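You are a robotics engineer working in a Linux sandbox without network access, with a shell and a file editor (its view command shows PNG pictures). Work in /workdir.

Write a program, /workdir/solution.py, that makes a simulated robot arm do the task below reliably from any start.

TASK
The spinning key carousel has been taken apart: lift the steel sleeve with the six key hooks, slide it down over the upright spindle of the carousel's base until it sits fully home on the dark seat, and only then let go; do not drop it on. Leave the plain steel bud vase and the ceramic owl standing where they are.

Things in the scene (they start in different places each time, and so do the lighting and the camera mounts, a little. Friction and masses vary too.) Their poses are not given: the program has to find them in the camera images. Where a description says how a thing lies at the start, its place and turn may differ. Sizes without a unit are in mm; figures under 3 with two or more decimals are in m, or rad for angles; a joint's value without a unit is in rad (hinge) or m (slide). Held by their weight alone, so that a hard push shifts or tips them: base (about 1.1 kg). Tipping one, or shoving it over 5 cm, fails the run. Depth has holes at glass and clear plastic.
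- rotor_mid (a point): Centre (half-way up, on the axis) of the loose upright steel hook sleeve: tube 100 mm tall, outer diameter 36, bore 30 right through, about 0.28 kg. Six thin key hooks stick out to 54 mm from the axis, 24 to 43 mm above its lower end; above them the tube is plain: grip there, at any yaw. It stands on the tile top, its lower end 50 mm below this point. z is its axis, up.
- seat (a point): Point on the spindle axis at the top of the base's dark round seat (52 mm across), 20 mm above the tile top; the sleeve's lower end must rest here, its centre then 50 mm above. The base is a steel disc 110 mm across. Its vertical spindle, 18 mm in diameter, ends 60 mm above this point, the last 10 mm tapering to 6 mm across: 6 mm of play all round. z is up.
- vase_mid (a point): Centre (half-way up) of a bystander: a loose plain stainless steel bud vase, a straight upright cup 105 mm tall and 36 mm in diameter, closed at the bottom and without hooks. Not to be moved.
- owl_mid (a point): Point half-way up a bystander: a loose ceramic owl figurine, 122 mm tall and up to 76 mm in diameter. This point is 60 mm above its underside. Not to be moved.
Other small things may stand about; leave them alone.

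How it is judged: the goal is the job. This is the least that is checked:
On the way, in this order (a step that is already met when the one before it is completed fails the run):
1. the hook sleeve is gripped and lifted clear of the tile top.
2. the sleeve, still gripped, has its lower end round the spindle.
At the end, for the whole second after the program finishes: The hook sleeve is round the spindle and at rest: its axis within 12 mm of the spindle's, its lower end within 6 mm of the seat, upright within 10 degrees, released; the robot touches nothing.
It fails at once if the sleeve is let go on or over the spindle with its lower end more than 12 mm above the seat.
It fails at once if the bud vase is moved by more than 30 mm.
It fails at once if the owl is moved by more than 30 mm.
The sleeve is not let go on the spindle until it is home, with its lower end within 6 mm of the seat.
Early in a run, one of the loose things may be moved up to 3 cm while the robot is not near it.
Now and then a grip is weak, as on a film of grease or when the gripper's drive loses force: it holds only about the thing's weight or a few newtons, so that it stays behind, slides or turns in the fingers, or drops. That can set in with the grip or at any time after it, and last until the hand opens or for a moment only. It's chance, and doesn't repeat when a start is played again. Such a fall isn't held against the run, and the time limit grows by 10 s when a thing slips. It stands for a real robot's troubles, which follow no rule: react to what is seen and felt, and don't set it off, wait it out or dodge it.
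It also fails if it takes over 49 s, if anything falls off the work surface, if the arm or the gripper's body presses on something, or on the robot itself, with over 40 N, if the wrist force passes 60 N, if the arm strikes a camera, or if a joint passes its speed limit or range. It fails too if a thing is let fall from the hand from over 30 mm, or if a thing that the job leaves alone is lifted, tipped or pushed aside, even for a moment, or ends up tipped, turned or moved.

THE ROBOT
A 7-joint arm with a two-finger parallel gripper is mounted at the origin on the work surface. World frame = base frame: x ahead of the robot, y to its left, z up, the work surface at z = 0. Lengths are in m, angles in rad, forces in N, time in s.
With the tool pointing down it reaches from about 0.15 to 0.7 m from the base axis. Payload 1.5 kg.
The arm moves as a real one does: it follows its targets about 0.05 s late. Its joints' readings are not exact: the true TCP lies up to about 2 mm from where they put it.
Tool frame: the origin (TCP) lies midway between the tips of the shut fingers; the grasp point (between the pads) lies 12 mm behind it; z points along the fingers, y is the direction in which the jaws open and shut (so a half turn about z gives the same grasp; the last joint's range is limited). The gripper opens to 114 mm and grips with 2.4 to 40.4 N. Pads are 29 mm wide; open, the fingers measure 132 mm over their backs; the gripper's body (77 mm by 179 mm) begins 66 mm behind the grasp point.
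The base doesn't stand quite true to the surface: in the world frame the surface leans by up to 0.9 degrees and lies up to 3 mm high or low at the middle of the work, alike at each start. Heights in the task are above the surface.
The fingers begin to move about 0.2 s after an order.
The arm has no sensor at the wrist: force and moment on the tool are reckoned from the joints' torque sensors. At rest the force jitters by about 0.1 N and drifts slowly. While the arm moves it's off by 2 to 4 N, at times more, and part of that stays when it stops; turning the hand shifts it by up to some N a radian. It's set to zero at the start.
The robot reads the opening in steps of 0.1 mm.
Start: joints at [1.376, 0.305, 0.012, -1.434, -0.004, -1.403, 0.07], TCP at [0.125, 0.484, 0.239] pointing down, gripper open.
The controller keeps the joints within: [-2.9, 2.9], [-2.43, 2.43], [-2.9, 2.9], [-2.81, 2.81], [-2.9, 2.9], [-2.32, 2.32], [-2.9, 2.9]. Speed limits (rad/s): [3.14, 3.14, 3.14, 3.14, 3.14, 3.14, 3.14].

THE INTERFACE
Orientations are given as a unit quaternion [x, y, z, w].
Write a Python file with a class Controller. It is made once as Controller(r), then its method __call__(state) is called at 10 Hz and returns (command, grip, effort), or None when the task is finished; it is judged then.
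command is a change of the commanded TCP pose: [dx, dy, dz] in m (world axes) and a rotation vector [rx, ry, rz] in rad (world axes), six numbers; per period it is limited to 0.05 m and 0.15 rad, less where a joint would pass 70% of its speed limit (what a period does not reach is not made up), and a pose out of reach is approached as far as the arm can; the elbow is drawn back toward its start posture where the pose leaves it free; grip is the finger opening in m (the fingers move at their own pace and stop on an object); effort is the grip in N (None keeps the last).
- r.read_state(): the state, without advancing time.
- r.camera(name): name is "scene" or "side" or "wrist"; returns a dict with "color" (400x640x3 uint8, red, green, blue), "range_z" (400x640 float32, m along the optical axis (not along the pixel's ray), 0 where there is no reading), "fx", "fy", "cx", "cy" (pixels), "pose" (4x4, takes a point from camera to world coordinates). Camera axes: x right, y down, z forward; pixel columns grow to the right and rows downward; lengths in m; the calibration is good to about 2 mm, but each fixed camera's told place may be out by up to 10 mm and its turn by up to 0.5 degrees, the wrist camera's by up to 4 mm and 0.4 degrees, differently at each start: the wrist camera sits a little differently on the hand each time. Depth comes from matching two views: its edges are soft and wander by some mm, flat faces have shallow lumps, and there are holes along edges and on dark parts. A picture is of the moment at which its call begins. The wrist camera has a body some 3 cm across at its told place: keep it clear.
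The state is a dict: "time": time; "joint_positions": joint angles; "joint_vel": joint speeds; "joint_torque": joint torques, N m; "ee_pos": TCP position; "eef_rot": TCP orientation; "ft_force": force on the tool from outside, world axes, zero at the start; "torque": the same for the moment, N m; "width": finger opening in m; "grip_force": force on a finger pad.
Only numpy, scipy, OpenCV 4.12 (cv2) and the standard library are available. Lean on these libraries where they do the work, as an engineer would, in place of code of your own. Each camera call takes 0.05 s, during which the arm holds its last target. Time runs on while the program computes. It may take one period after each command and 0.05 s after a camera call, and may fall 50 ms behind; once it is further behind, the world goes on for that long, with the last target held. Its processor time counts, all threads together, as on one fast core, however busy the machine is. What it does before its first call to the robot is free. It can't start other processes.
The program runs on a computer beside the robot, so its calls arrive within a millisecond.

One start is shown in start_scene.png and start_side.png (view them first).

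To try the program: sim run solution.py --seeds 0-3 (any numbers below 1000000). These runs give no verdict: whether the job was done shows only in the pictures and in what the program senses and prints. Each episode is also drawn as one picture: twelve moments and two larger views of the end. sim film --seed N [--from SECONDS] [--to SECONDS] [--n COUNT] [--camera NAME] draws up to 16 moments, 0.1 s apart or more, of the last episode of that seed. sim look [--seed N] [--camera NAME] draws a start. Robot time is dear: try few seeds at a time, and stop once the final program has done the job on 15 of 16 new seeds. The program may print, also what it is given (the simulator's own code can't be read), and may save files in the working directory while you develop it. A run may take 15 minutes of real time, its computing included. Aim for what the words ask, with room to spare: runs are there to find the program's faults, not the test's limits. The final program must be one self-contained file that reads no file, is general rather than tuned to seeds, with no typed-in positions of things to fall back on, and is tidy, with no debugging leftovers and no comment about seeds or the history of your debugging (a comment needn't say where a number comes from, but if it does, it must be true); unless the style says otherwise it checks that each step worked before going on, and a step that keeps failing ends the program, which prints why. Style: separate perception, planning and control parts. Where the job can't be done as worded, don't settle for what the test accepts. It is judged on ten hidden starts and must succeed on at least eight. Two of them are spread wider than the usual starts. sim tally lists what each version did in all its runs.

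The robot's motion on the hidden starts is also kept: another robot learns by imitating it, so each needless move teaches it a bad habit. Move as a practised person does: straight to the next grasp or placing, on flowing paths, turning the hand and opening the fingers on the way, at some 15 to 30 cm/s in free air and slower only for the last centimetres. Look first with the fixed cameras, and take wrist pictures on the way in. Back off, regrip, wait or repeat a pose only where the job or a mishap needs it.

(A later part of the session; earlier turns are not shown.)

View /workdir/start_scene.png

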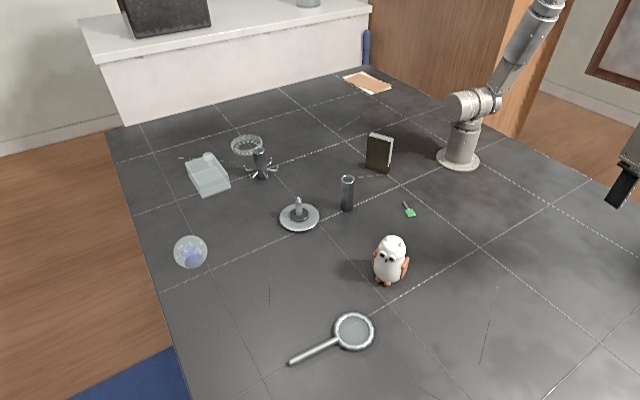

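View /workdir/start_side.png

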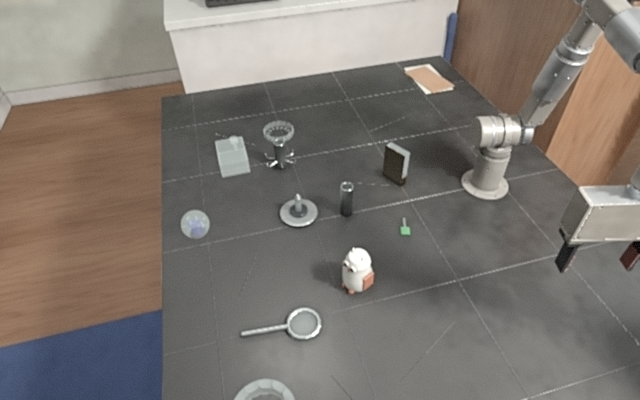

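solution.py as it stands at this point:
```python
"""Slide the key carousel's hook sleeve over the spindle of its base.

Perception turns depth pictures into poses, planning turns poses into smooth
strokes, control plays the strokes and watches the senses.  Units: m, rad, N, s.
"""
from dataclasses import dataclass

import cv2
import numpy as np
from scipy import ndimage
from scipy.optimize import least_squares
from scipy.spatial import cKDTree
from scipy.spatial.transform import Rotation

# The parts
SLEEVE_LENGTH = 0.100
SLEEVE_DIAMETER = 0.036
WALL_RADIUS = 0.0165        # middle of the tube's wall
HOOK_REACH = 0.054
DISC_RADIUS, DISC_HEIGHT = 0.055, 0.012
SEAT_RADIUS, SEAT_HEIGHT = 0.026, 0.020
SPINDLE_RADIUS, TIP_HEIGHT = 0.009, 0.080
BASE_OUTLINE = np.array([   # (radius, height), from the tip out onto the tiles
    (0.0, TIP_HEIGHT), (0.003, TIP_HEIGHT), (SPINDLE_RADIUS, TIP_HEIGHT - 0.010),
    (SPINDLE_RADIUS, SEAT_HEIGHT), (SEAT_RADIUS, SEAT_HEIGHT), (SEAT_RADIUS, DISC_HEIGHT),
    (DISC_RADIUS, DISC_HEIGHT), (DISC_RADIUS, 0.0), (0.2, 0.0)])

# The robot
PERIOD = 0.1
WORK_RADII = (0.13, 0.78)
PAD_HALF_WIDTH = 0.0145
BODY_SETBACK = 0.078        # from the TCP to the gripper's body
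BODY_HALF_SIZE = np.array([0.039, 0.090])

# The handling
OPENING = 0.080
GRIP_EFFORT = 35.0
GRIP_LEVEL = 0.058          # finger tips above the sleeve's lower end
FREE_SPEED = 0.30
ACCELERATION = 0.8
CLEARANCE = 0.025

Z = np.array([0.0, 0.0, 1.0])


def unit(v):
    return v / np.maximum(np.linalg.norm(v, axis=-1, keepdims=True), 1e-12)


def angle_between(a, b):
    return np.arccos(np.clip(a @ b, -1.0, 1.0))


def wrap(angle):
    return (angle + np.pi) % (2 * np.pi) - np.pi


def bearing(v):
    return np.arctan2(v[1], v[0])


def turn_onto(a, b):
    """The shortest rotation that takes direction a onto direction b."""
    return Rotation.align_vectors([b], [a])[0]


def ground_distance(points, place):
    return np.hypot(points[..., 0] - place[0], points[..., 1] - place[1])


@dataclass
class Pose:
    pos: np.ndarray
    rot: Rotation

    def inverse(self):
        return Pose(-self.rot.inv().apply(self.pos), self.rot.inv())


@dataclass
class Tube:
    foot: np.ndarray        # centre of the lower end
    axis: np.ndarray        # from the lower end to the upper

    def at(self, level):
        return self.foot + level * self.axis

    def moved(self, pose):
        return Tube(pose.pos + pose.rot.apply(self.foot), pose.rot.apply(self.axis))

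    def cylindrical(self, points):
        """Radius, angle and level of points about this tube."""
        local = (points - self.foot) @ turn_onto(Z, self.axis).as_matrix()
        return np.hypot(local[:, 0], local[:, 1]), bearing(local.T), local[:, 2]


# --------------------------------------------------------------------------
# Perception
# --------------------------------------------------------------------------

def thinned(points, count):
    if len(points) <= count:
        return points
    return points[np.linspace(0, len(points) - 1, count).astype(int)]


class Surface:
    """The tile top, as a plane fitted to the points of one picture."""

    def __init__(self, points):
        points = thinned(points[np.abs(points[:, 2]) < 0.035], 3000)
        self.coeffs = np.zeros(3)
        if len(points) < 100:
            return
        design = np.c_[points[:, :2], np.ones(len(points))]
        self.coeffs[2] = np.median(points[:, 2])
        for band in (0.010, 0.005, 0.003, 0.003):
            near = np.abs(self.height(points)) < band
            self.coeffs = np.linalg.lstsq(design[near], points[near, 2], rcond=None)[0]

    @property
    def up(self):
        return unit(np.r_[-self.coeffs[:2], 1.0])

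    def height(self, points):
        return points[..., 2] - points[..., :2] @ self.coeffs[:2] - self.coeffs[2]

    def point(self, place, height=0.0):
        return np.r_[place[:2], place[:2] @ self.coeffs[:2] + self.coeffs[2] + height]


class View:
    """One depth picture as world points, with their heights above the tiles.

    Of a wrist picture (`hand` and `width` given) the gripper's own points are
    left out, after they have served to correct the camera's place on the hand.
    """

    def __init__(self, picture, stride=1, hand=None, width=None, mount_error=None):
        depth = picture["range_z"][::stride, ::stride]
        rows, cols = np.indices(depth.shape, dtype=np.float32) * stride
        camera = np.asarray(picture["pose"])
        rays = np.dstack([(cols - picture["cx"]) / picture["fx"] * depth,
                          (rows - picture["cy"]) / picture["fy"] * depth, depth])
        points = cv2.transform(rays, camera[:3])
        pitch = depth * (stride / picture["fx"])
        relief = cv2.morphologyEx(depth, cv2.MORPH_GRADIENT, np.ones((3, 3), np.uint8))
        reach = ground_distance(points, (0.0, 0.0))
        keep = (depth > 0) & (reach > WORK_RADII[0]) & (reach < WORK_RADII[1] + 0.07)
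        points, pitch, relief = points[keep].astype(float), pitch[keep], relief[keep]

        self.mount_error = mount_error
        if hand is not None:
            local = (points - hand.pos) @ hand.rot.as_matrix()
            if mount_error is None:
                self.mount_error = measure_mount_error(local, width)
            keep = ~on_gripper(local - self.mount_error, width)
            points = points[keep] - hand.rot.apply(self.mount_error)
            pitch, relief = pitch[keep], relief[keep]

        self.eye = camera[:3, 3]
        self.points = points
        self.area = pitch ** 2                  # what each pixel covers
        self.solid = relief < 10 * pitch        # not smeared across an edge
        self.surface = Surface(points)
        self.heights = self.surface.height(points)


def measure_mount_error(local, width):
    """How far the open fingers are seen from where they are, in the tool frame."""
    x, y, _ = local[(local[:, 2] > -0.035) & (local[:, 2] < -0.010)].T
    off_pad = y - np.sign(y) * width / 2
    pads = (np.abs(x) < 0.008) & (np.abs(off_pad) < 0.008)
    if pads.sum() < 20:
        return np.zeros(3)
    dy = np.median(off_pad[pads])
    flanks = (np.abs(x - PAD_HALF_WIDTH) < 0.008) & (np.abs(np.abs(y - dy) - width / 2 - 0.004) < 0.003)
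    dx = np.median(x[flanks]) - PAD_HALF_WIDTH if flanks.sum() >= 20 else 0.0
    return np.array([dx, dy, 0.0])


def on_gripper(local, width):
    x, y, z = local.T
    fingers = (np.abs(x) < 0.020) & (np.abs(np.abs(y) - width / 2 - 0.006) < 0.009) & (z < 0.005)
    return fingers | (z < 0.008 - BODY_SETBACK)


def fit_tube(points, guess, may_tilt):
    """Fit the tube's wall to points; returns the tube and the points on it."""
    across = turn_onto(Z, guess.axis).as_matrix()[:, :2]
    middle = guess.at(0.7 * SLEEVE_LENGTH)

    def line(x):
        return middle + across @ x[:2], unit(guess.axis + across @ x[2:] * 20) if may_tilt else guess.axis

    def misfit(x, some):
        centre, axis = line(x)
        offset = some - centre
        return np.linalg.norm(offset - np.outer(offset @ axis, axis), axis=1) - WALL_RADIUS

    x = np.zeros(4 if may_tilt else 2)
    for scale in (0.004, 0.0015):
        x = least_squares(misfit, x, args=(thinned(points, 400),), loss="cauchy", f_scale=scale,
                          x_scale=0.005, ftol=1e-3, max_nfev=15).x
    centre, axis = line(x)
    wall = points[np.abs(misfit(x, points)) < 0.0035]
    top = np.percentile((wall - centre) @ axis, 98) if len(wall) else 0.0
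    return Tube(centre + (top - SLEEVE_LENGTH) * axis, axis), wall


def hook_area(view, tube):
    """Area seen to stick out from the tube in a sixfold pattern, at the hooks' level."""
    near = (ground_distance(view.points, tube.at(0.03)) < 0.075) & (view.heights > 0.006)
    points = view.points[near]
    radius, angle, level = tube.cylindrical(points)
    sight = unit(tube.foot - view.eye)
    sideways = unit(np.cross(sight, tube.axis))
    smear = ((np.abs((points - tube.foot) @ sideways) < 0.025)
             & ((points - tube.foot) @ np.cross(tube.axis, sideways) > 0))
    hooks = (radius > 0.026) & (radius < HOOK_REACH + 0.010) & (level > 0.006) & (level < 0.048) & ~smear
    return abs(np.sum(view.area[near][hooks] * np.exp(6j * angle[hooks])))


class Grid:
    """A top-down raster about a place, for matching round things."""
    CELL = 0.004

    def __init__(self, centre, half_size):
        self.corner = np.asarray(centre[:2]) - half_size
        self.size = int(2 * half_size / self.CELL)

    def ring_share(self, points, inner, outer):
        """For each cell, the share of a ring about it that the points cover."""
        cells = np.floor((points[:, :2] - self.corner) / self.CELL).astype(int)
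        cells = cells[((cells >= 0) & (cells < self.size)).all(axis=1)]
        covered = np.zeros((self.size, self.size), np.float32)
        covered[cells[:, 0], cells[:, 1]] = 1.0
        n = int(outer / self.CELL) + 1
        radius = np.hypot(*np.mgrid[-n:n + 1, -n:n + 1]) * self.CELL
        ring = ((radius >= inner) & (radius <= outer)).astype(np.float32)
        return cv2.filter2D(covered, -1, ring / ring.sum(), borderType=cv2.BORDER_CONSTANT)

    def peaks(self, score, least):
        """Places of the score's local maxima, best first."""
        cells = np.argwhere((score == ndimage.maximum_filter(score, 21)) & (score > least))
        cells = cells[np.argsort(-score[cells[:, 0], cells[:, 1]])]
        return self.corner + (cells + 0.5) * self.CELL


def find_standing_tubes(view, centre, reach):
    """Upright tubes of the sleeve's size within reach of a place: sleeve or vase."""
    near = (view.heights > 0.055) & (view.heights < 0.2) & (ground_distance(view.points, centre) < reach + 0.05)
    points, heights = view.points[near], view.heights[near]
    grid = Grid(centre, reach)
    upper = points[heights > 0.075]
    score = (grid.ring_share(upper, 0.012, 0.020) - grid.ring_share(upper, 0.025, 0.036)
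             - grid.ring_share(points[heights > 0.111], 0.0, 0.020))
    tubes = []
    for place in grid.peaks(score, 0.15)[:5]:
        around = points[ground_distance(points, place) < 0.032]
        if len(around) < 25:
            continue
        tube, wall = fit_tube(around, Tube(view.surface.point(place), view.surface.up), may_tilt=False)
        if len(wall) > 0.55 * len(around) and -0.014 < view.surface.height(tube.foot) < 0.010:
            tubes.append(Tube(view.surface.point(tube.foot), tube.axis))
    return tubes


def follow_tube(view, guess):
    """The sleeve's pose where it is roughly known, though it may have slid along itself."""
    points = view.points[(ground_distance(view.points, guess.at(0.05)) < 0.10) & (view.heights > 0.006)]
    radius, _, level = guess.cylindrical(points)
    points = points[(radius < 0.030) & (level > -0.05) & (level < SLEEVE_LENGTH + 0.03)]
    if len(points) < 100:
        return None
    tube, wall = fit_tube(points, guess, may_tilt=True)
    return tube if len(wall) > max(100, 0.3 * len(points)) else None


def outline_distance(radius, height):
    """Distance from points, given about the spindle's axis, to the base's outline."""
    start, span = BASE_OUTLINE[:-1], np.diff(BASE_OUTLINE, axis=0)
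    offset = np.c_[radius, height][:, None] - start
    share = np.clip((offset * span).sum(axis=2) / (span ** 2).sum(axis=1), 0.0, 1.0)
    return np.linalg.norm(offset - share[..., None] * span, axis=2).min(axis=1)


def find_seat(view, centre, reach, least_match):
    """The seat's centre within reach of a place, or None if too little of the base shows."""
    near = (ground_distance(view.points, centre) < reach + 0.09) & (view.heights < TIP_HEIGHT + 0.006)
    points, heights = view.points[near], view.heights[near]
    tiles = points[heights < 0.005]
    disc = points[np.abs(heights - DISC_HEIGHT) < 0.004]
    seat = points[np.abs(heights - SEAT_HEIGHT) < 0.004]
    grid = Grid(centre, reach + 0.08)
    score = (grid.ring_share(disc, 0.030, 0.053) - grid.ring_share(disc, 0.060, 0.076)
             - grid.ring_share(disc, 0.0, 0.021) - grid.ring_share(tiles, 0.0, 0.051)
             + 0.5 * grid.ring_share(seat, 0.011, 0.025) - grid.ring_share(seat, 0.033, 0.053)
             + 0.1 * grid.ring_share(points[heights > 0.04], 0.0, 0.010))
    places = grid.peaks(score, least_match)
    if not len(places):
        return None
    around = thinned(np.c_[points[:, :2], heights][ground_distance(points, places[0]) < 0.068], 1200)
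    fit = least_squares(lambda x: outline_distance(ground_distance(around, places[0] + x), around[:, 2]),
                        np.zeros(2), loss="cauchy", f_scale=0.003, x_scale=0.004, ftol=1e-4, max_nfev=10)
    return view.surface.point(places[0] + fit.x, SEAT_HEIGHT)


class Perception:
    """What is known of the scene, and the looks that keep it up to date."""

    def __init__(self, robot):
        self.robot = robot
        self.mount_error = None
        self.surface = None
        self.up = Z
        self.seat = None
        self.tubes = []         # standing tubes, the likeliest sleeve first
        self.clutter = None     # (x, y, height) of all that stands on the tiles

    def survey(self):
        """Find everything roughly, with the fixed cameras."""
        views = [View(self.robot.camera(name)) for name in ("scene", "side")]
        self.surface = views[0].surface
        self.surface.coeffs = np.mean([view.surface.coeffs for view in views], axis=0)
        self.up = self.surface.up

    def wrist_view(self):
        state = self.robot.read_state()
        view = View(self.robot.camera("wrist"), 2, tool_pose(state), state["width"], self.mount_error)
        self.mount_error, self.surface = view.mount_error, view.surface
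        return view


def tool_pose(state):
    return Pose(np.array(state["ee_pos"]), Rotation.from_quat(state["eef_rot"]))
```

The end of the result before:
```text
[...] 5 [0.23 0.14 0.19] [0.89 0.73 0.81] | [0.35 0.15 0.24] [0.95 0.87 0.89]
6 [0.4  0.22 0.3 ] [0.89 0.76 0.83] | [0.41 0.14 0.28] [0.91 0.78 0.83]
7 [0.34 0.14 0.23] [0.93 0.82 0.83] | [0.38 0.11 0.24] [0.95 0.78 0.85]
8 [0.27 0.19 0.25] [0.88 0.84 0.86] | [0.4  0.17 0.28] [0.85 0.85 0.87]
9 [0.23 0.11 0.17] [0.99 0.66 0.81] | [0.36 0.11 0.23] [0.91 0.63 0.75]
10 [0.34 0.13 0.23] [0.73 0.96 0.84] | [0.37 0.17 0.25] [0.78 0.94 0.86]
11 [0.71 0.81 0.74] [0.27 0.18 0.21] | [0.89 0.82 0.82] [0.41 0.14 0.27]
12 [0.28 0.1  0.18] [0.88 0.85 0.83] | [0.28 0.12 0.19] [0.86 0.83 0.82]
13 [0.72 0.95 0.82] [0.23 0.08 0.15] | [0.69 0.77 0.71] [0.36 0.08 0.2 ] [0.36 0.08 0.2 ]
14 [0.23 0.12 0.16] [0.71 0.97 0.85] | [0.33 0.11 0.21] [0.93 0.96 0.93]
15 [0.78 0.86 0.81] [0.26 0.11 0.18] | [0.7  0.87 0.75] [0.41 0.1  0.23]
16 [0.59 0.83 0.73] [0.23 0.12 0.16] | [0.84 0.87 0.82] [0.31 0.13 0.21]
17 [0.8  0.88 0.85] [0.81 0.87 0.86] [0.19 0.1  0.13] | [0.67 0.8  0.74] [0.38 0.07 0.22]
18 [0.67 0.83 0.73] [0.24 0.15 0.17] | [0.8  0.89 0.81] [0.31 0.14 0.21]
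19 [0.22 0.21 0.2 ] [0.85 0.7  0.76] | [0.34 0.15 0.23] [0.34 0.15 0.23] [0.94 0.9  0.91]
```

```bash
cd /workdir; python3 - <<'E'
s=open('solution.py').read()
a=s.index('def hook_area');b=s.index('class Grid')
s=s[:a]+'''def hook_score(view, tube):
    """How well thin, bright, raised lines match six hooks on this tube: 0 to 1."""
    turns = np.radians(np.arange(0, 360, 3))[:, None]
    radius, level = HOOK_CURVE.T
    local = np.stack(np.broadcast_arrays(radius * np.cos(turns), radius * np.sin(turns), level), axis=-1)
    pixels = view.project(tube.foot + local @ turn_onto(Z, tube.axis).as_matrix().T)
    half = max(3, int(0.005 * view.picture["fx"] / np.linalg.norm(tube.foot - view.eye)))
    kernel = np.ones((2 * half + 1, 2 * half + 1), np.uint8)

    def ridges(image, full):
        thin = cv2.morphologyEx(image, cv2.MORPH_TOPHAT, kernel)
        return np.minimum(cv2.remap(thin, pixels, None, cv2.INTER_LINEAR) / full, 1.0)

    grey = cv2.cvtColor(view.picture["color"], cv2.COLOR_RGB2GRAY)
    match = (ridges(view.height_image, 0.010) + ridges(grey, 40.0)).mean(axis=1) / 2
    return np.sort(match.reshape(6, -1), axis=0)[1:5].mean(axis=0).max()


'''+s[b:]
s=s.replace('''HOOK_REACH = 0.054
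''','''HOOK_REACH = 0.054
HOOK_CURVE = np.array([     # (radius, level) along one hook
    (0.028, 0.029), (0.033, 0.028), (0.038, 0.027), (0.043, 0.027),
    (0.048, 0.030), (0.050, 0.035), (0.051, 0.040)])
''')
s=s.replace('''        reach = ground_distance(points, (0.0, 0.0))
        keep = (depth > 0) & (reach > WORK_RADII[0]) & (reach < WORK_RADII[1] + 0.07)
        points, pitch, relief = points[keep].astype(float), pitch[keep], relief[keep]
''','''        reach = ground_distance(image, (0.0, 0.0))
        keep = (depth > 0) & (reach > WORK_RADII[0]) & (reach < WORK_RADII[1]) & (image[..., 0] > 0)
        points, pitch, relief = image[keep].astype(float), pitch[keep], relief[keep]
''').replace("points = cv2.transform(rays","image = cv2.transform(rays").replace("WORK_RADII = (0.13, 0.78)","WORK_RADII = (0.13, 0.85)   # where things are looked for, ahead of the robot")
s=s.replace('''        self.area = pitch ** 2                  # what each pixel covers
''','').replace('''        self.eye = camera[:3, 3]
''','''        self.picture = picture
        self.eye = camera[:3, 3] - shift
''').replace('''        self.mount_error = mount_error
        if hand''','''        self.mount_error, shift = mount_error, np.zeros(3)
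        if hand''').replace('''            points = points[keep] - hand.rot.apply(self.mount_error)
            pitch, relief = pitch[keep], relief[keep]
''','''            shift = hand.rot.apply(self.mount_error)
            points, pitch, relief = points[keep] - shift, pitch[keep], relief[keep]
''').replace('''        self.heights = self.surface.height(points)
''','''        self.heights = self.surface.height(points)
        self.height_image = np.where(depth > 0, self.surface.height(image), 0.0).astype(np.float32)
        self.height_image = cv2.resize(self.height_image, None, fx=stride, fy=stride)

    def project(self, points):
        p = self.picture
        local = (points - self.eye) @ np.asarray(p["pose"])[:3, :3]
        return (local[..., :2] / local[..., 2:] * (p["fx"], p["fy"]) + (p["cx"], p["cy"])).astype(np.float32)

    def standing_points(self):
        """(x, y, height) of what stands on the tiles."""
        standing = self.solid & (self.heights > 0.008) & (self.heights < 0.18)
        return np.c_[self.points[standing, :2], self.heights[standing]]
''')
s=s.replace('''        cells = np.argwhere((score == ndimage''','''        score = cv2.GaussianBlur(score, (3, 3), 0.5)
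        cells = np.argwhere((score == ndimage''')
s=s.replace('''    """The seat's centre within reach of a place, or None if too little of the base shows."""''','''    """The seat's centre within reach of a place (None if too little shows), and the match."""''').replace('''    if not len(places):
        return None
''','''    if not len(places):
        return None, 0.0
''').replace("fit.x, SEAT_HEIGHT)","fit.x, SEAT_HEIGHT), score.max()")
s=s[:s.index('class Perception')]+'''def tool_pose(state):
    return Pose(np.array(state["ee_pos"]), Rotation.from_quat(state["eef_rot"]))


class Perception:
    """What is known of the scene, and the looks that keep it up to date."""
    HOOKED = 0.5            # the least hook score of the sleeve
    DRIFT = 0.06            # how far a thing may be from where it was last seen

    def __init__(self, robot):
        self.robot = robot
        self.mount_error = None
        self.surface = None
        self.up = Z
        self.seat = None
        self.sleeve = None
        self.clutter = None     # (x, y, height) of all that stands about, but the sleeve

    def survey(self):
        """Find the sleeve, the seat and the clutter roughly, with the fixed cameras."""
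        pictures = [self.robot.camera(name) for name in ("scene", "side")]
        views = [View(picture) for picture in pictures]
        self.surface = views[0].surface
        self.up = unit(sum(view.surface.up for view in views))
        self.clutter = np.vstack([view.standing_points() for view in views])
        tall = self.clutter[self.clutter[:, 2] > 0.04, :2]
        if not len(tall):
            return
        centre, reach = (tall.min(axis=0) + tall.max(axis=0)) / 2, np.ptp(tall, axis=0).max() / 2 + 0.15

        self.seat = max((find_seat(view, centre, reach, 0.15) for view in views), key=lambda found: found[1])[0]
        tubes = [(hook_score(view, tube), tube) for view in views for tube in find_standing_tubes(view, centre, reach)]
        if tubes:
            best = max(tubes, key=lambda found: found[0])[1]
            foot = np.mean([tube.foot for _, tube in tubes if ground_distance(tube.foot, best.foot) < 0.035], axis=0)
            self.sleeve = Tube(foot, self.up)
            gap = ground_distance(self.clutter, foot)
            self.clutter = self.clutter[gap > np.where(self.clutter[:, 2] < 0.05, 0.07, 0.045)]

    def look(self):
        """Take a wrist picture, and update the seat if the base is in it."""
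        state = self.robot.read_state()
        view = View(self.robot.camera("wrist"), 2, tool_pose(state), state["width"], self.mount_error)
        self.mount_error, self.surface = view.mount_error, view.surface
        seat, _ = find_seat(view, self.seat, self.DRIFT, 0.3)
        if seat is not None:
            self.seat = seat
        return view

    def spot_sleeve(self):
        """Update the pose of the loose sleeve; says whether it was seen."""
        view = self.look()
        tubes = [(hook_score(view, tube), tube) for tube in find_standing_tubes(view, self.sleeve.foot, self.DRIFT)]
        score, tube = max(tubes, key=lambda found: found[0], default=(0.0, None))
        if score > self.HOOKED:
            self.sleeve = Tube(tube.foot, self.up)
        return score > self.HOOKED

    def spot_held(self, held):
        """The sleeve's pose in the tool frame, given the last one; None if it isn't there."""
        view = self.look()
        tube = follow_tube(view, held.moved(view.hand))
        if tube is None:
            return None
        self.sleeve = tube
        return tube.moved(view.hand.inverse())

    def sleeve_is_home(self):
        return (ground_distance(self.sleeve.foot, self.seat) < 0.010
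                and abs(self.surface.height(self.sleeve.foot) - SEAT_HEIGHT) < 0.004
                and angle_between(self.sleeve.axis, self.up) < np.radians(6))


# --------------------------------------------------------------------------
# Planning
# --------------------------------------------------------------------------

def stroke(shift, turn=(0.0, 0.0, 0.0), speed=FREE_SPEED):
    """Steps, one a period, of a straight move that starts and ends gently."""
    length = max(np.linalg.norm(shift), 0.3 * np.linalg.norm(turn), 1e-6)
    ramp = min(speed / ACCELERATION, np.sqrt(length / ACCELERATION))
    count = int(np.ceil((length / (ACCELERATION * ramp) + ramp) / PERIOD))
    times = (np.arange(count) + 0.5) * PERIOD
    pace = np.minimum(np.minimum(times, times[::-1]), ramp)
    return np.outer(pace / pace.sum(), np.r_[shift, turn])


def stroke_between(start, end, speed=FREE_SPEED):
    return stroke(end.pos - start.pos, (end.rot * start.rot.inv()).as_rotvec(), speed)


def overlaid(first, second, delay):
    """Two strokes as one, the second beginning `delay` periods after the first."""
    steps = np.zeros((max(len(first), delay + len(second)), 6))
    steps[:len(first)] += first
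    steps[delay:delay + len(second)] += second
    return steps


def plan_hop(start, end, clutter, hang, radius, least_height):
    """Up, across and down in one arc, the corners rounded as far as the clutter allows.

    What is moved reaches `hang` below the TCP and `radius` out from it, and
    crosses with its underside at `least_height` or more.
    """
    tree = cKDTree(clutter[:, :2])

    def floor(path):
        return hang + np.array([clutter[hits, 2].max(initial=0.0)
                                for hits in tree.query_ball_point(path[:, :2], radius + CLEARANCE)])

    def rounded(first, second, origin, low_end):
        for delay in range(max(len(first) - (min(len(first), len(second)) + 1) // 2, 0), len(first) + 1):
            path = origin + np.cumsum(overlaid(first, second, delay)[:, :3], axis=0)
            path = path[(ground_distance(path, low_end) > 0.006) & (path[:, 2] < cruise - 1e-6)]
            if np.all(path[:, 2] > floor(path) + CLEARANCE / 2):
                break
        return len(first) - delay

    line = np.linspace(start.pos, end.pos, 30)
    in_way = tree.query_ball_point(line[:, :2], radius + 2 * CLEARANCE)
    tallest = max(clutter[hits, 2].max(initial=0.0) for hits in in_way)
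    cruise = max(hang + max(least_height, tallest + CLEARANCE), end.pos[2])
    above_start, above_end = np.r_[start.pos[:2], max(cruise, start.pos[2])], np.r_[end.pos[:2], cruise]
    rise = stroke(above_start - start.pos, speed=0.25)
    cross = stroke_between(Pose(above_start, start.rot), Pose(above_end, end.rot))
    fall = stroke(end.pos - above_end, speed=0.16)
    steps = overlaid(rise, cross, len(rise) - rounded(rise, cross, start.pos, start.pos))
    return overlaid(steps, fall, len(steps) - rounded(cross, fall, above_start, end.pos))


def hand_crowding(pose, clutter):
    """How far the open hand at this pose comes within its clearance of the clutter."""
    local = (clutter - pose.pos) @ pose.rot.as_matrix()
    boxes = [((0.0, 0.0, -0.04), (PAD_HALF_WIDTH, OPENING / 2 + 0.009, 0.04)),
             ((0.0, 0.0, -BODY_SETBACK - 0.06), (*BODY_HALF_SIZE, 0.06))]
    gap = min(np.linalg.norm(np.maximum(np.abs(local - centre) - half, 0.0), axis=1).min(initial=1.0)
              for centre, half in boxes)
    return max(0.0, CLEARANCE - gap)


def grasp_pose(sleeve, yaw):
    return Pose(sleeve.at(GRIP_LEVEL), turn_onto(Z, sleeve.axis) * Rotation.from_euler("xz", (np.pi, yaw)))


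def choose_yaw(hand, sleeve, seat, clutter):
    """The least turn that clears the clutter at both ends and lets the camera see the base coming."""
    def cost(yaw):
        ends = (sleeve, Tube(seat, sleeve.axis))
        return (abs(wrap(yaw - bearing(hand.rot.apply((1.0, 0.0, 0.0)))))
                + 3 * max(0.0, abs(wrap(yaw - bearing(seat - sleeve.foot))) - np.radians(100))
                + sum(20 * max(0.0, abs(wrap(yaw - bearing(end.foot))) - 2.2) for end in ends)
                + sum(100 * hand_crowding(grasp_pose(end, yaw), clutter) for end in ends))

    clutter = clutter[np.minimum(ground_distance(clutter, sleeve.foot), ground_distance(clutter, seat)) < 0.14]
    return min(np.radians(np.arange(-180, 180, 10)), key=cost)


def placing_pose(held, foot, axis, rot):
    """The tool pose nearest `rot` that gives the held sleeve this foot and axis."""
    if angle_between(rot.apply(held.axis), axis) > np.radians(2.5):
        rot = turn_onto(rot.apply(held.axis), axis) * rot
    return Pose(foot - rot.apply(held.foot), rot)


def insertion_speed(height):
    """Downward speed at this height over the seat: slow past the tip and onto the seat."""
    tip = TIP_HEIGHT - SEAT_HEIGHT
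    return 0.05 if height > tip - 0.008 else float(np.clip(4.0 * height, 0.02, 0.11))


# --------------------------------------------------------------------------
# Control
# --------------------------------------------------------------------------

class Mishap(Exception):
    """A step didn't work, but the job can be taken up again."""


class Failure(Exception):
    """The job can't go on."""


class Arm:
    """Plays queued strokes, and trims away the offset between target and reading."""
    LAG = 0.55              # share of the last step that the arm still has to make
    TRIM_GAIN = 0.2

    def __init__(self, state):
        self.state = state
        self.target = tool_pose(state)
        self.queue = np.zeros((0, 6))
        self.last = np.zeros(6)
        self.opening = OPENING
        self.touching = False   # no trimming against a contact

    @property
    def pose(self):
        return tool_pose(self.state)

    @property
    def speed(self):
        return np.linalg.norm(self.last[:3]) / PERIOD

    @property
    def goal(self):
        rot = self.target.rot
        for turn in Rotation.from_rotvec(np.vstack([np.zeros(3), self.queue[:, 3:]])):
            rot = turn * rot
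        return Pose(self.target.pos + self.queue[:, :3].sum(axis=0), rot)

    def add(self, steps, delay=0):
        self.queue = overlaid(self.queue, steps, delay)

    def steer(self, goal, speed=FREE_SPEED):
        """Bend the motion under way so that it ends at this pose."""
        self.add(stroke_between(self.goal, goal, speed))

    def brake(self):
        self.queue = np.outer((0.5, 0.2), self.last) if self.speed > 0.12 else np.zeros((0, 6))

    def finish(self):
        while len(self.queue):
            yield

    def command(self):
        step = self.queue[0] if len(self.queue) else np.zeros(6)
        pose = self.pose
        offset = np.r_[self.target.pos - pose.pos, (self.target.rot * pose.rot.inv()).as_rotvec()]
        gain = 0.0 if self.touching else self.TRIM_GAIN / (1 + (self.speed / 0.12) ** 2)
        trim = gain * (offset - self.LAG * self.last)
        self.target = Pose(self.target.pos + step[:3], Rotation.from_rotvec(step[3:]) * self.target.rot)
        self.queue, self.last = self.queue[1:], step
        return step + trim, self.opening, GRIP_EFFORT


class Controller:
    """The steps of the job, as generators that yield once a period."""
    ATTEMPTS = 4

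    def __init__(self, robot):
        self.scene = Perception(robot)
        self.arm = None
        self.held = None        # the sleeve's pose in the tool frame
        self.last_look = 0.0
        self.steps = self.job()

    def __call__(self, state):
        self.arm = self.arm or Arm(state)
        self.arm.state = state
        try:
            next(self.steps)
        except StopIteration:
            return None
        except Failure as reason:
            print(f"Giving up: {reason}.")
            return None
        return self.arm.command()

    def job(self):
        scene = self.scene
        scene.survey()
        if scene.sleeve is None or scene.seat is None:
            raise Failure("the fixed cameras don't show both the sleeve and the base")
        try:
            yield from self.reach()
            yield from self.grip()
            yield from self.carry()
            yield from self.insert()
            yield from self.release()
            print("The sleeve is home.")
        except Mishap as mishap:
            raise Failure(mishap)

    def look_due(self):
        """Each picture holds the arm up a little, so they are fewer at speed."""
        now = self.arm.state["time"]
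        due = now - self.last_look > 0.22 + self.arm.speed * 0.8
        if due:
            self.last_look = now
        return due

    def reach(self):
        """Bring the open fingers down round the sleeve, watching it on the way."""
        arm, scene = self.arm, self.scene
        yaw = choose_yaw(arm.target, scene.sleeve, scene.seat, scene.clutter)
        grasp = grasp_pose(scene.sleeve, yaw)
        obstacles = np.vstack([scene.clutter, scene.sleeve.at(SLEEVE_LENGTH)])
        arm.opening = OPENING
        arm.add(plan_hop(arm.goal, grasp, obstacles, 0.0, OPENING / 2 + 0.01, SLEEVE_LENGTH + 0.06))
        seen = False
        while len(arm.queue) > 2:
            to_go = np.linalg.norm(grasp.pos - arm.target.pos)
            if to_go < 0.22 and self.look_due() and scene.spot_sleeve():
                seen = True
                before, grasp = grasp, grasp_pose(scene.sleeve, yaw)
                if to_go < 0.09 and ground_distance(grasp.pos, before.pos) > 0.012:
                    shift = grasp.pos - arm.target.pos
                    arm.queue = stroke(shift * (1, 1, 0))
                    arm.add(stroke(shift * Z, speed=0.16), len(arm.queue) - 1)
                arm.steer(grasp)
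            if to_go < 0.08 and not seen:
                raise Mishap("the sleeve isn't where it was seen")
            yield

    def grip(self):
        arm = self.arm
        arm.opening = 0.0
        for _ in range(20):
            before = arm.state["width"]
            yield
            width = arm.state["width"]
            arm.touching = width < SLEEVE_DIAMETER + 0.010
            if arm.touching and (before - width < 0.0005 or arm.state["grip_force"] > 0.8 * GRIP_EFFORT):
                break
        arm.touching = False
        if abs(width - SLEEVE_DIAMETER) > 0.004:
            raise Mishap("the fingers didn't close on the tube")
        self.held = self.scene.sleeve.moved(arm.pose.inverse())

    def check_hold(self, look):
        """Make sure by feel, and by eye if `look`, that the sleeve is still in the fingers."""
        if self.arm.state["width"] < SLEEVE_DIAMETER - 0.005:
            raise Mishap("the sleeve slipped out of the fingers")
        if look:
            held = self.scene.spot_held(self.held)
            if held is None:
                raise Mishap("the sleeve can't be seen in the fingers")
            self.held = held

    def over_seat(self, height):
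        scene = self.scene
        return placing_pose(self.held, scene.seat + height * scene.up, scene.up, self.arm.goal.rot)

    def carry(self):
        """Lift the sleeve and bring its lower end to just over the spindle's tip."""
        arm = self.arm
        entry = TIP_HEIGHT - SEAT_HEIGHT + 0.010
        arm.add(plan_hop(arm.goal, self.over_seat(entry), self.scene.clutter,
                         GRIP_LEVEL, HOOK_REACH, TIP_HEIGHT + CLEARANCE))
        self.last_look = arm.state["time"]
        while len(arm.queue) > 1:
            yield
            look = self.look_due()
            self.check_hold(look)
            if look:
                arm.steer(self.over_seat(entry))

    def insert(self):
        """Slide the sleeve down the spindle until it is felt and seen to be on the seat."""
        arm, scene = self.arm, self.scene
        for _ in range(3):
            yield from self.lower(lambda: scene.seat, TIP_HEIGHT - SEAT_HEIGHT)
            self.check_hold(look=True)
            if scene.sleeve_is_home():
                return
            print("The sleeve stopped short of the seat; lining it up again.")
            arm.touching = False
            arm.add(stroke(0.012 * scene.up))
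            yield from arm.finish()
            self.check_hold(look=True)
        raise Failure("the sleeve won't go down onto the seat, so it is kept in the hand")

    def lower(self, place, tip):
        """Lower the held sleeve onto a place until it bears on something."""
        arm, up = self.arm, self.scene.up
        loads = [arm.state["ft_force"][2]]
        for _ in range(60):
            foot = self.held.moved(arm.pose).foot
            height = (foot - place()) @ up
            self.check_hold(height > 0.012 and self.look_due())
            load = arm.state["ft_force"][2]
            if load - np.median(loads[-8:]) > (3.5 if height < 0.004 else 7.0):
                break
            loads.append(load)
            arm.queue = np.zeros((0, 6))
            end = placing_pose(self.held, place(), up, arm.target.rot)
            ahead = (arm.target.pos - end.pos) @ up
            if ahead < -0.006:
                break
            aside = end.pos + ahead * up - arm.target.pos
            astray = np.linalg.norm(foot - place() - height * up)
            speed = 0.0 if tip < height < tip + 0.012 and astray > 0.004 else insertion_speed(ahead)
            arm.touching = height < 0.008
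            turn = (end.rot * arm.target.rot.inv()).as_rotvec()
            arm.add([np.r_[np.clip(0.6 * aside, -0.005, 0.005) - speed * PERIOD * up, np.clip(turn, -0.04, 0.04)]])
            yield

    def release(self):
        arm, scene = self.arm, self.scene
        arm.opening = SLEEVE_DIAMETER + 0.03
        for _ in range(15):
            yield
            if arm.state["width"] > SLEEVE_DIAMETER + 0.006:
                break
        else:
            raise Failure("the fingers won't open")
        arm.touching = False
        arm.add(stroke(arm.target.rot.apply(-0.07 * Z)))
        yield from arm.finish()
        scene.sleeve = follow_tube(scene.look(), scene.sleeve)
        if scene.sleeve is None or not scene.sleeve_is_home():
            raise Mishap("the sleeve didn't stay on the seat")
'''
s=s.replace("        self.picture = picture\n","        self.picture, self.hand = picture, hand\n")
open('solution.py','w').write(s)
E
cat > harness.py <<'E'

# ---- development logging ----
import pickle as _pk
class _R:
    def __init__(s,r): s.r=r; s.pics=[]
    def read_state(s): return s.r.read_state()
    def camera(s,n):
        st=s.r.read_state(); c=s.r.camera(n); s.pics.append((n,st,c)); return c
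_C=Controller
class Controller(_C):
    def __init__(s,r):
        s._r=_R(r); s._log=[]; super().__init__(s._r)
    def _phase(s):
        g=s.steps;n=[]
        while g is not None and hasattr(g,'gi_code'): n.append(g.gi_code.co_name); g=g.gi_yieldfrom
        return '/'.join(n[1:])
    def _tweak(s,st,o): return o
    def __call__(s,st):
        try: o=s._tweak(st,super().__call__(st))
        except Exception:
            import traceback; print(traceback.format_exc()); o=None
        T=lambda t: None if t is None else np.r_[t.foot,t.axis]
        s._log.append(dict(st=st,o=o,ph=s._phase(),tg=s.arm.target.pos,held=T(s.held),sl=T(s.scene.sleeve),seat=s.scene.seat,n=len(s._r.pics)))
        if o is None or len(s._log)%100==0 and False:
            k=int(abs(s._r.pics[0][2]['pose'][0,3])*1e6)
            sc=s.scene
            if sc.sleeve is not None: print('log',k,'off %.1f h %.1f tilt %.1f'%(1e3*ground_distance(sc.sleeve.foot,sc.seat),1e3*sc.surface.height(sc.sleeve.foot),np.degrees(angle_between(sc.sleeve.axis,sc.up))),'pics',len(s._r.pics), 'hang',np.round(1e3*np.percentile([l['held'][2] for l in s._log if l['held'] is not None] or [0],[0,100])))
            else: print('log',k)
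            _pk.dump((s._log,s._r.pics),open('/workdir/data/run_%d.pkl'%k,'wb'))
        return o
E
cat > show.py <<'E'
import pickle,sys,numpy as np
np.set_printoptions(precision=1,suppress=True,linewidth=220)
log,pics=pickle.load(open(f'data/run_{sys.argv[1]}.pkl','rb'));a,b=map(float,sys.argv[2:4]);n=0;tg=log[0]['tg']
for l in log:
    st=l['st']
    if a<=st['time']<=b:
        x='' if l['n']==n else ('H',l['held']*1e3,l['seat']*1e3) if l['held'] is not None else ('S',l['sl']*1e3 if l['sl'] is not None else None)
        print('%.2f'%st['time'],l['ph'],st['ee_pos']*1e3,(tg-st['ee_pos'])*1e3,st['ft_force'],'%.1f %.1f'%(st['width']*1e3,st['grip_force']),*x)
    n=l['n'];tg=l['tg']
E
cat solution.py harness.py > dev.py; sim run dev.py --seeds 0-2; python3 show.py 879340 0 30
```

```text
seed 0: ran (9.25 s, 0.15 s of it while the program computed)
  peaks (forces smoothed over 0.04 s; joint_speed as a share of its limit): {'wrist_N': 7.21, 'joint_speed': 0.59}
  printed:
    The sleeve is home.
    log 879340 off 4.0 h 20.3 tilt 1.4 pics 14 hang [56. 56.]
seed 1: ran (10.22 s, 0.12 s of it while the program computed)
  peaks (forces smoothed over 0.04 s; joint_speed as a share of its limit): {'wrist_N': 7.36, 'joint_speed': 0.33}
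  printed:
    The sleeve is home.
    log 883616 off 5.9 h 20.2 tilt 1.7 pics 14 hang [55. 55.]
seed 2: ran (9.85 s, 0.15 s of it while the program computed)
  peaks (forces smoothed over 0.04 s; joint_speed as a share of its limit): {'wrist_N': 6.19, 'joint_speed': 0.33}
  printed:
    The sleeve is home.
    log 897259 off 1.8 h 19.5 tilt 0.9 pics 14 hang [56. 56.]
seed 0 drawn, picture: /workdir/pics/film_24_0.png
seed 1 drawn, picture: /workdir/pics/film_24_1.png
seed 2 drawn, picture: /workdir/pics/film_24_2.png
3 run
0.00 reach [121.2 483.  236.5] [ 2.5 -3.  -0.6] [0. 0. 0.] 114.2 0.0 S [465.5  68.3  -1.1  12.3   7.8 999.9]
0.35 reach [121.5 483.1 237. ] [ 2.2 -3.1 -1. ] [-1.7 -0.6  0.1] 114.2 0.0
0.45 reach [127.1 477.7 236.4] [ 4.2 -6.8 -2.1] [-2.3  0.2 -0.9] 114.2 0.0
0.55 reach [139.7 465.1 234.3] [ 4.2 -9.3 -2.8] [-0.8  2.2 -0.7] 107.3 0.0
0.65 reach [155.1 446.5 231. ] [  6.4 -11.9  -3.4] [-1.2  1.8  0.4] 96.5 0.0
0.75 reach [174.4 423.8 227.1] [  6.  -11.9  -3.8] [-0.9  1.2 -0.6] 85.3 0.0
0.85 reach [193.3 400.3 223.1] [  5.9 -11.1  -3.9] [ 0.7  0.4 -0.2] 80.7 0.0
0.95 reach [211.7 376.8 218.9] [  6.4 -10.2  -3.9] [-1.3  0.7 -0.4] 80.1 0.0
1.05 reach [230.5 354.3 214.7] [  6.5 -10.4  -3.9] [-0.2  0.6 -1.6] 80.0 0.0
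1.15 reach [249.3 331.9 210.5] [  6.6 -10.7  -3.9] [-0.5  0.1 -0.7] 80.0 0.0
1.25 reach [267.8 309.2 206.3] [  7.  -10.6  -3.8] [-0.8 -0.6  0.6] 80.0 0.0
1.35 reach [286.6 286.8 202.1] [  7.1 -10.9  -3.8] [-1.2  0.2 -1.3] 80.0 0.0
1.45 reach [305.7 264.6 199.2] [  6.9 -11.4  -5.1] [-1.2  0.2 -1.2] 80.0 0.0
1.55 reach [324.  241.7 195.7] [  7.4 -11.2  -5.8] [-1.   1.3 -1.1] 80.0 0.0
1.65 reach [342.4 219.  190.9] [  7.9 -11.2  -5.2] [ 0.3  2.2 -2.6] 80.0 0.0
1.75 reach [359.7 195.6 185.3] [  9.5 -10.4  -3.9] [-2.1  1.6 -2.2] 80.0 0.0 S [465.5  68.3  -1.1  12.3   7.8 999.9]
1.90 reach [377.5 173.3 180.9] [ 10.6 -10.8  -3.6] [-1.  -1.3 -1.2] 80.0 0.0
2.00 reach [398.5 152.4 176.9] [  8.5 -12.6  -3.8] [-2.3  1.5 -1.7] 80.0 0.0
2.10 reach [417.3 127.2 171. ] [  8.5 -10.1  -5.8] [-1.7  0.2 -0.9] 80.0 0.0
2.20 reach [435.8 105.8 159.7] [ 7.7 -9.9 -9.4] [-2.6  2.7 -0.8] 80.0 0.0
2.30 reach [451.6  85.3 143.5] [  4.5  -4.5 -10.7] [-1.2  0.3 -0.5] 80.0 0.0 S [465.2  68.5   0.9  12.3   7.8 999.9]
2.45 reach [460.5  77.6 127.8] [  3.   -5.8 -10.4] [-2.4  2.7 -0.1] 80.0 0.0
2.55 reach [469.   72.4 113.5] [ -3.1  -3.5 -10.4] [-0.1  1.5 -0.2] 80.0 0.0
2.65 reach [469.   69.   98.7] [ -3.1  -0.1 -10.3] [-1.1  0.7 -1.2] 80.0 0.0 S [466.3  68.5   1.2  12.3   7.8 999.9]
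2.80 grip [469.3  70.5  83.8] [-2.3 -1.5 -9.9] [-0.7 -0.7 -0.3] 80.0 0.0
2.90 grip [470.3  70.5  70.2] [-3.3 -1.5 -7.3] [-0.2  0.5 -0.3] 80.0 0.0
3.00 grip [468.3  70.1  61.8] [-1.3 -1.1 -2.6] [-0.5  0.7 -1.4] 80.0 0.0
3.10 grip [467.5  69.8  59.7] [-0.5 -0.8 -0.5] [ 1.1  0.8 -0.8] 73.0 0.0
3.20 grip [468.   69.6  58.8] [-1.  -0.6  0.3] [-0.2 -0.2 -0.6] 62.2 0.0
3.30 grip [468.2  69.5  57.9] [-1.2 -0.5  1.2] [-0.9  0.5 -0.2] 51.0 0.0
3.40 grip [468.   69.3  57.3] [-1.  -0.4  1.8] [-1.9  0.3  0. ] 39.7 0.0
3.50 carry [467.7  69.3  57.4] [-0.7 -0.3  1.7] [-2.1  0.8 -2. ] 35.8 35.0
3.60 carry [466.   69.3  59. ] [ 1.  -0.3  3.6] [-1.4 -0.2 -5. ] 35.8 35.0
3.70 carry [463.4  68.5  65.4] [3.6 0.5 7.3] [-0.6  0.6 -5.3] 35.8 35.0
3.80 carry [462.3  68.2  79.9] [4.7 0.8 9.9] [-1.7 -0.2 -4.2] 35.8 35.0
3.90 carry [465.8  68.7  99.8] [ 1.2  0.3 11.2] [-0.5  0.7 -4.9] 35.8 35.0 H [    0.1    -0.2    55.9    -0.8    -3.9 -1000. ] [488.6 291.1  16.5]
4.05 carry [465.4  69.8 120.8] [ 1.5  2.4 11.2] [-1.1  0.9 -6.4] 35.8 35.0
4.15 carry [465.4  74.2 140.4] [2.6 8.8 8.6] [-1.   0.5 -4. ] 35.8 35.0
4.25 carry [470.   89.4 154.7] [-0.1 11.6  4.5] [ 1.2 -0.5 -2.9] 35.8 35.0
4.35 carry [470.9 110.9 163.1] [ 1.8 15.4 -0.5] [-0.7 -2.3 -4.3] 35.8 35.0 H [   -0.2    -0.     55.8     3.     -5.  -1000. ] [488.6 291.1  16.5]
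4.50 carry [473.7 136.1 165.7] [ 1.7 17.5 -3.2] [-2.3 -4.3 -1.9] 35.8 35.0
4.60 carry [478.4 158.9 165.4] [-0.1 21.7 -2.9] [-0.1 -1.7 -3.1] 35.8 35.0
4.70 carry [480.8 195.5 164.7] [ 0.4 12.2 -2.2] [-0.2  0.7 -2.7] 35.8 35.0
4.80 carry [482.3 222.9 164.6] [ 1.7 11.8 -2.1] [-1.1  0.1 -3.7] 35.8 35.0 H [    0.1    -0.6    55.9    -1.4     1.4 -1000. ] [487.9 290.9  17.8]
4.95 carry [483.1 242.9 165.4] [ 3.4 16.4 -1.5] [-4.1 -4.7 -4.1] 35.8 35.0
5.05 carry [493.1 262.3 166.4] [-4.6 15.  -2.5] [ 1.8 -1.3 -3.4] 35.8 35.0
5.15 carry [489.1 284.6 164.1] [ 0.5  3.4 -2.8] [-2.4 -0.2 -1.6] 35.8 35.0 H [   -0.4    -0.1    56.      4.9    -4.4 -1000. ] [488.1 290.6  17.9]
5.30 carry [488.8 288.9 159.4] [ 1.   2.9 -5.4] [-1.  -0.3 -4. ] 35.8 35.0
5.40 insert/lower [496.2 291.4 152.4] [-6.4  0.5 -6. ] [ 2.4 -0.3 -4. ] 35.8 35.0
5.50 insert/lower [490.7 291.2 144.8] [-0.9  0.7 -3.4] [-1.3  0.3 -4.3] 35.8 35.0 H [   -0.3    -0.1    55.9     3.     -6.8 -1000. ] [488. 291.  18.]
5.65 insert/lower [491.2 293.  139.3] [-1.6 -1.  -2.9] [-1.5 -0.2 -2.5] 35.8 35.0
5.75 insert/lower [491.2 293.  133.8] [-1.7 -0.9 -2.4] [-0.6  1.4 -2.5] 35.8 35.0
5.85 insert/lower [488.8 292.  128.4] [ 0.7  0.  -2. ] [-0.3  1.3 -3.8] 35.8 35.0 H [   -0.3    -0.2    55.9     2.6    -4.3 -1000. ] [488.3 290.9  18. ]
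6.00 insert/lower [489.5 292.5 123.8] [ 0.2 -0.6 -2.3] [-0.4  1.4 -3.6] 35.8 35.0
6.10 insert/lower [491.1 294.1 116. ] [-1.4 -2.2 -5.6] [-0.8  1.9 -3.1] 35.8 35.0
6.20 insert/lower [488.9 293.  104.2] [ 0.7 -1.3 -4.8] [ 0.3  0.2 -3.5] 35.8 35.0 H [   0.4    0.4   55.9   -5.9  -12.6 -999.9] [488.3 292.6  18. ]
6.35 insert/lower [488.5 292.7  94. ] [ 0.5 -0.4 -4.8] [-0.4  0.2 -1.6] 35.8 35.0
6.45 insert/lower [489.1 293.6  85.7] [-0.3 -1.  -2.6] [-1.1  1.1 -3.1] 35.8 35.0
6.55 insert/lower [486.7 292.4  80.7] [ 1.9  0.3 -1.2] [-2.3  0.2 -3.8] 35.8 35.0
6.65 insert/lower [489.2 293.8  78.3] [-0.6 -1.1 -1. ] [-0.5  0.7 -3.4] 35.8 35.0
6.75 insert/lower [488.7 293.4  76.5] [-0.1 -0.7 -1.3] [-1.7  1.  -3.3] 35.8 35.0
6.85 insert/lower [487.8 292.6  74.4] [ 0.8  0.1 -1.2] [-1.1  1.2 -4.3] 35.8 35.0
6.95 release [488.  292.8  74.3] [ 0.5 -0.1 -3.1] [-3.1  0.5  4.9] 35.8 35.0 H [   1.4   -0.3   55.9  -17.1   -3.5 -999.8] [489.2 295.3  18. ]
7.10 release [488.6 293.2  74.2] [-0.1 -0.4 -3. ] [-3.1 -0.   5.1] 35.8 35.0
7.20 release [488.6 293.2  74.2] [-0.1 -0.5 -3. ] [-3.   0.3  5.7] 35.8 35.0
7.30 release/finish [490.3 294.6  72.4] [-1.8 -1.9 -1.2] [ 0.  -0.7 -1.3] 42.8 0.0
7.40 release/finish [488.6 292.6  72.3] [-0.1  0.1  2.8] [-0.4 -0.1 -0.3] 53.5 0.0
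7.50 release/finish [484.7 290.2  75.6] [ 4.   2.7 11.1] [-0.1  1.7 -1.2] 63.5 0.0
7.60 release/finish [485.1 290.3  91.6] [ 3.8  2.6 14.6] [ 0.4  0.2 -1.8] 65.7 0.0
7.70 release/finish [488.2 292.3 112.7] [ 1.   0.8 13. ] [-0.1  1.1 -1.9] 66.0 0.0
7.80 release/finish [488.5 292.4 129.3] [0.8 0.8 8. ] [-1.2 -0.3 -0.5] 66.0 0.0
7.90  [489.3 293.1 137.8] [0.1 0.2 3.4] [-0.2  1.1 -0.7] 66.0 0.0 H [   1.4   -0.3   55.9  -17.1   -3.5 -999.8] [487.5 290.6  18. ]
```

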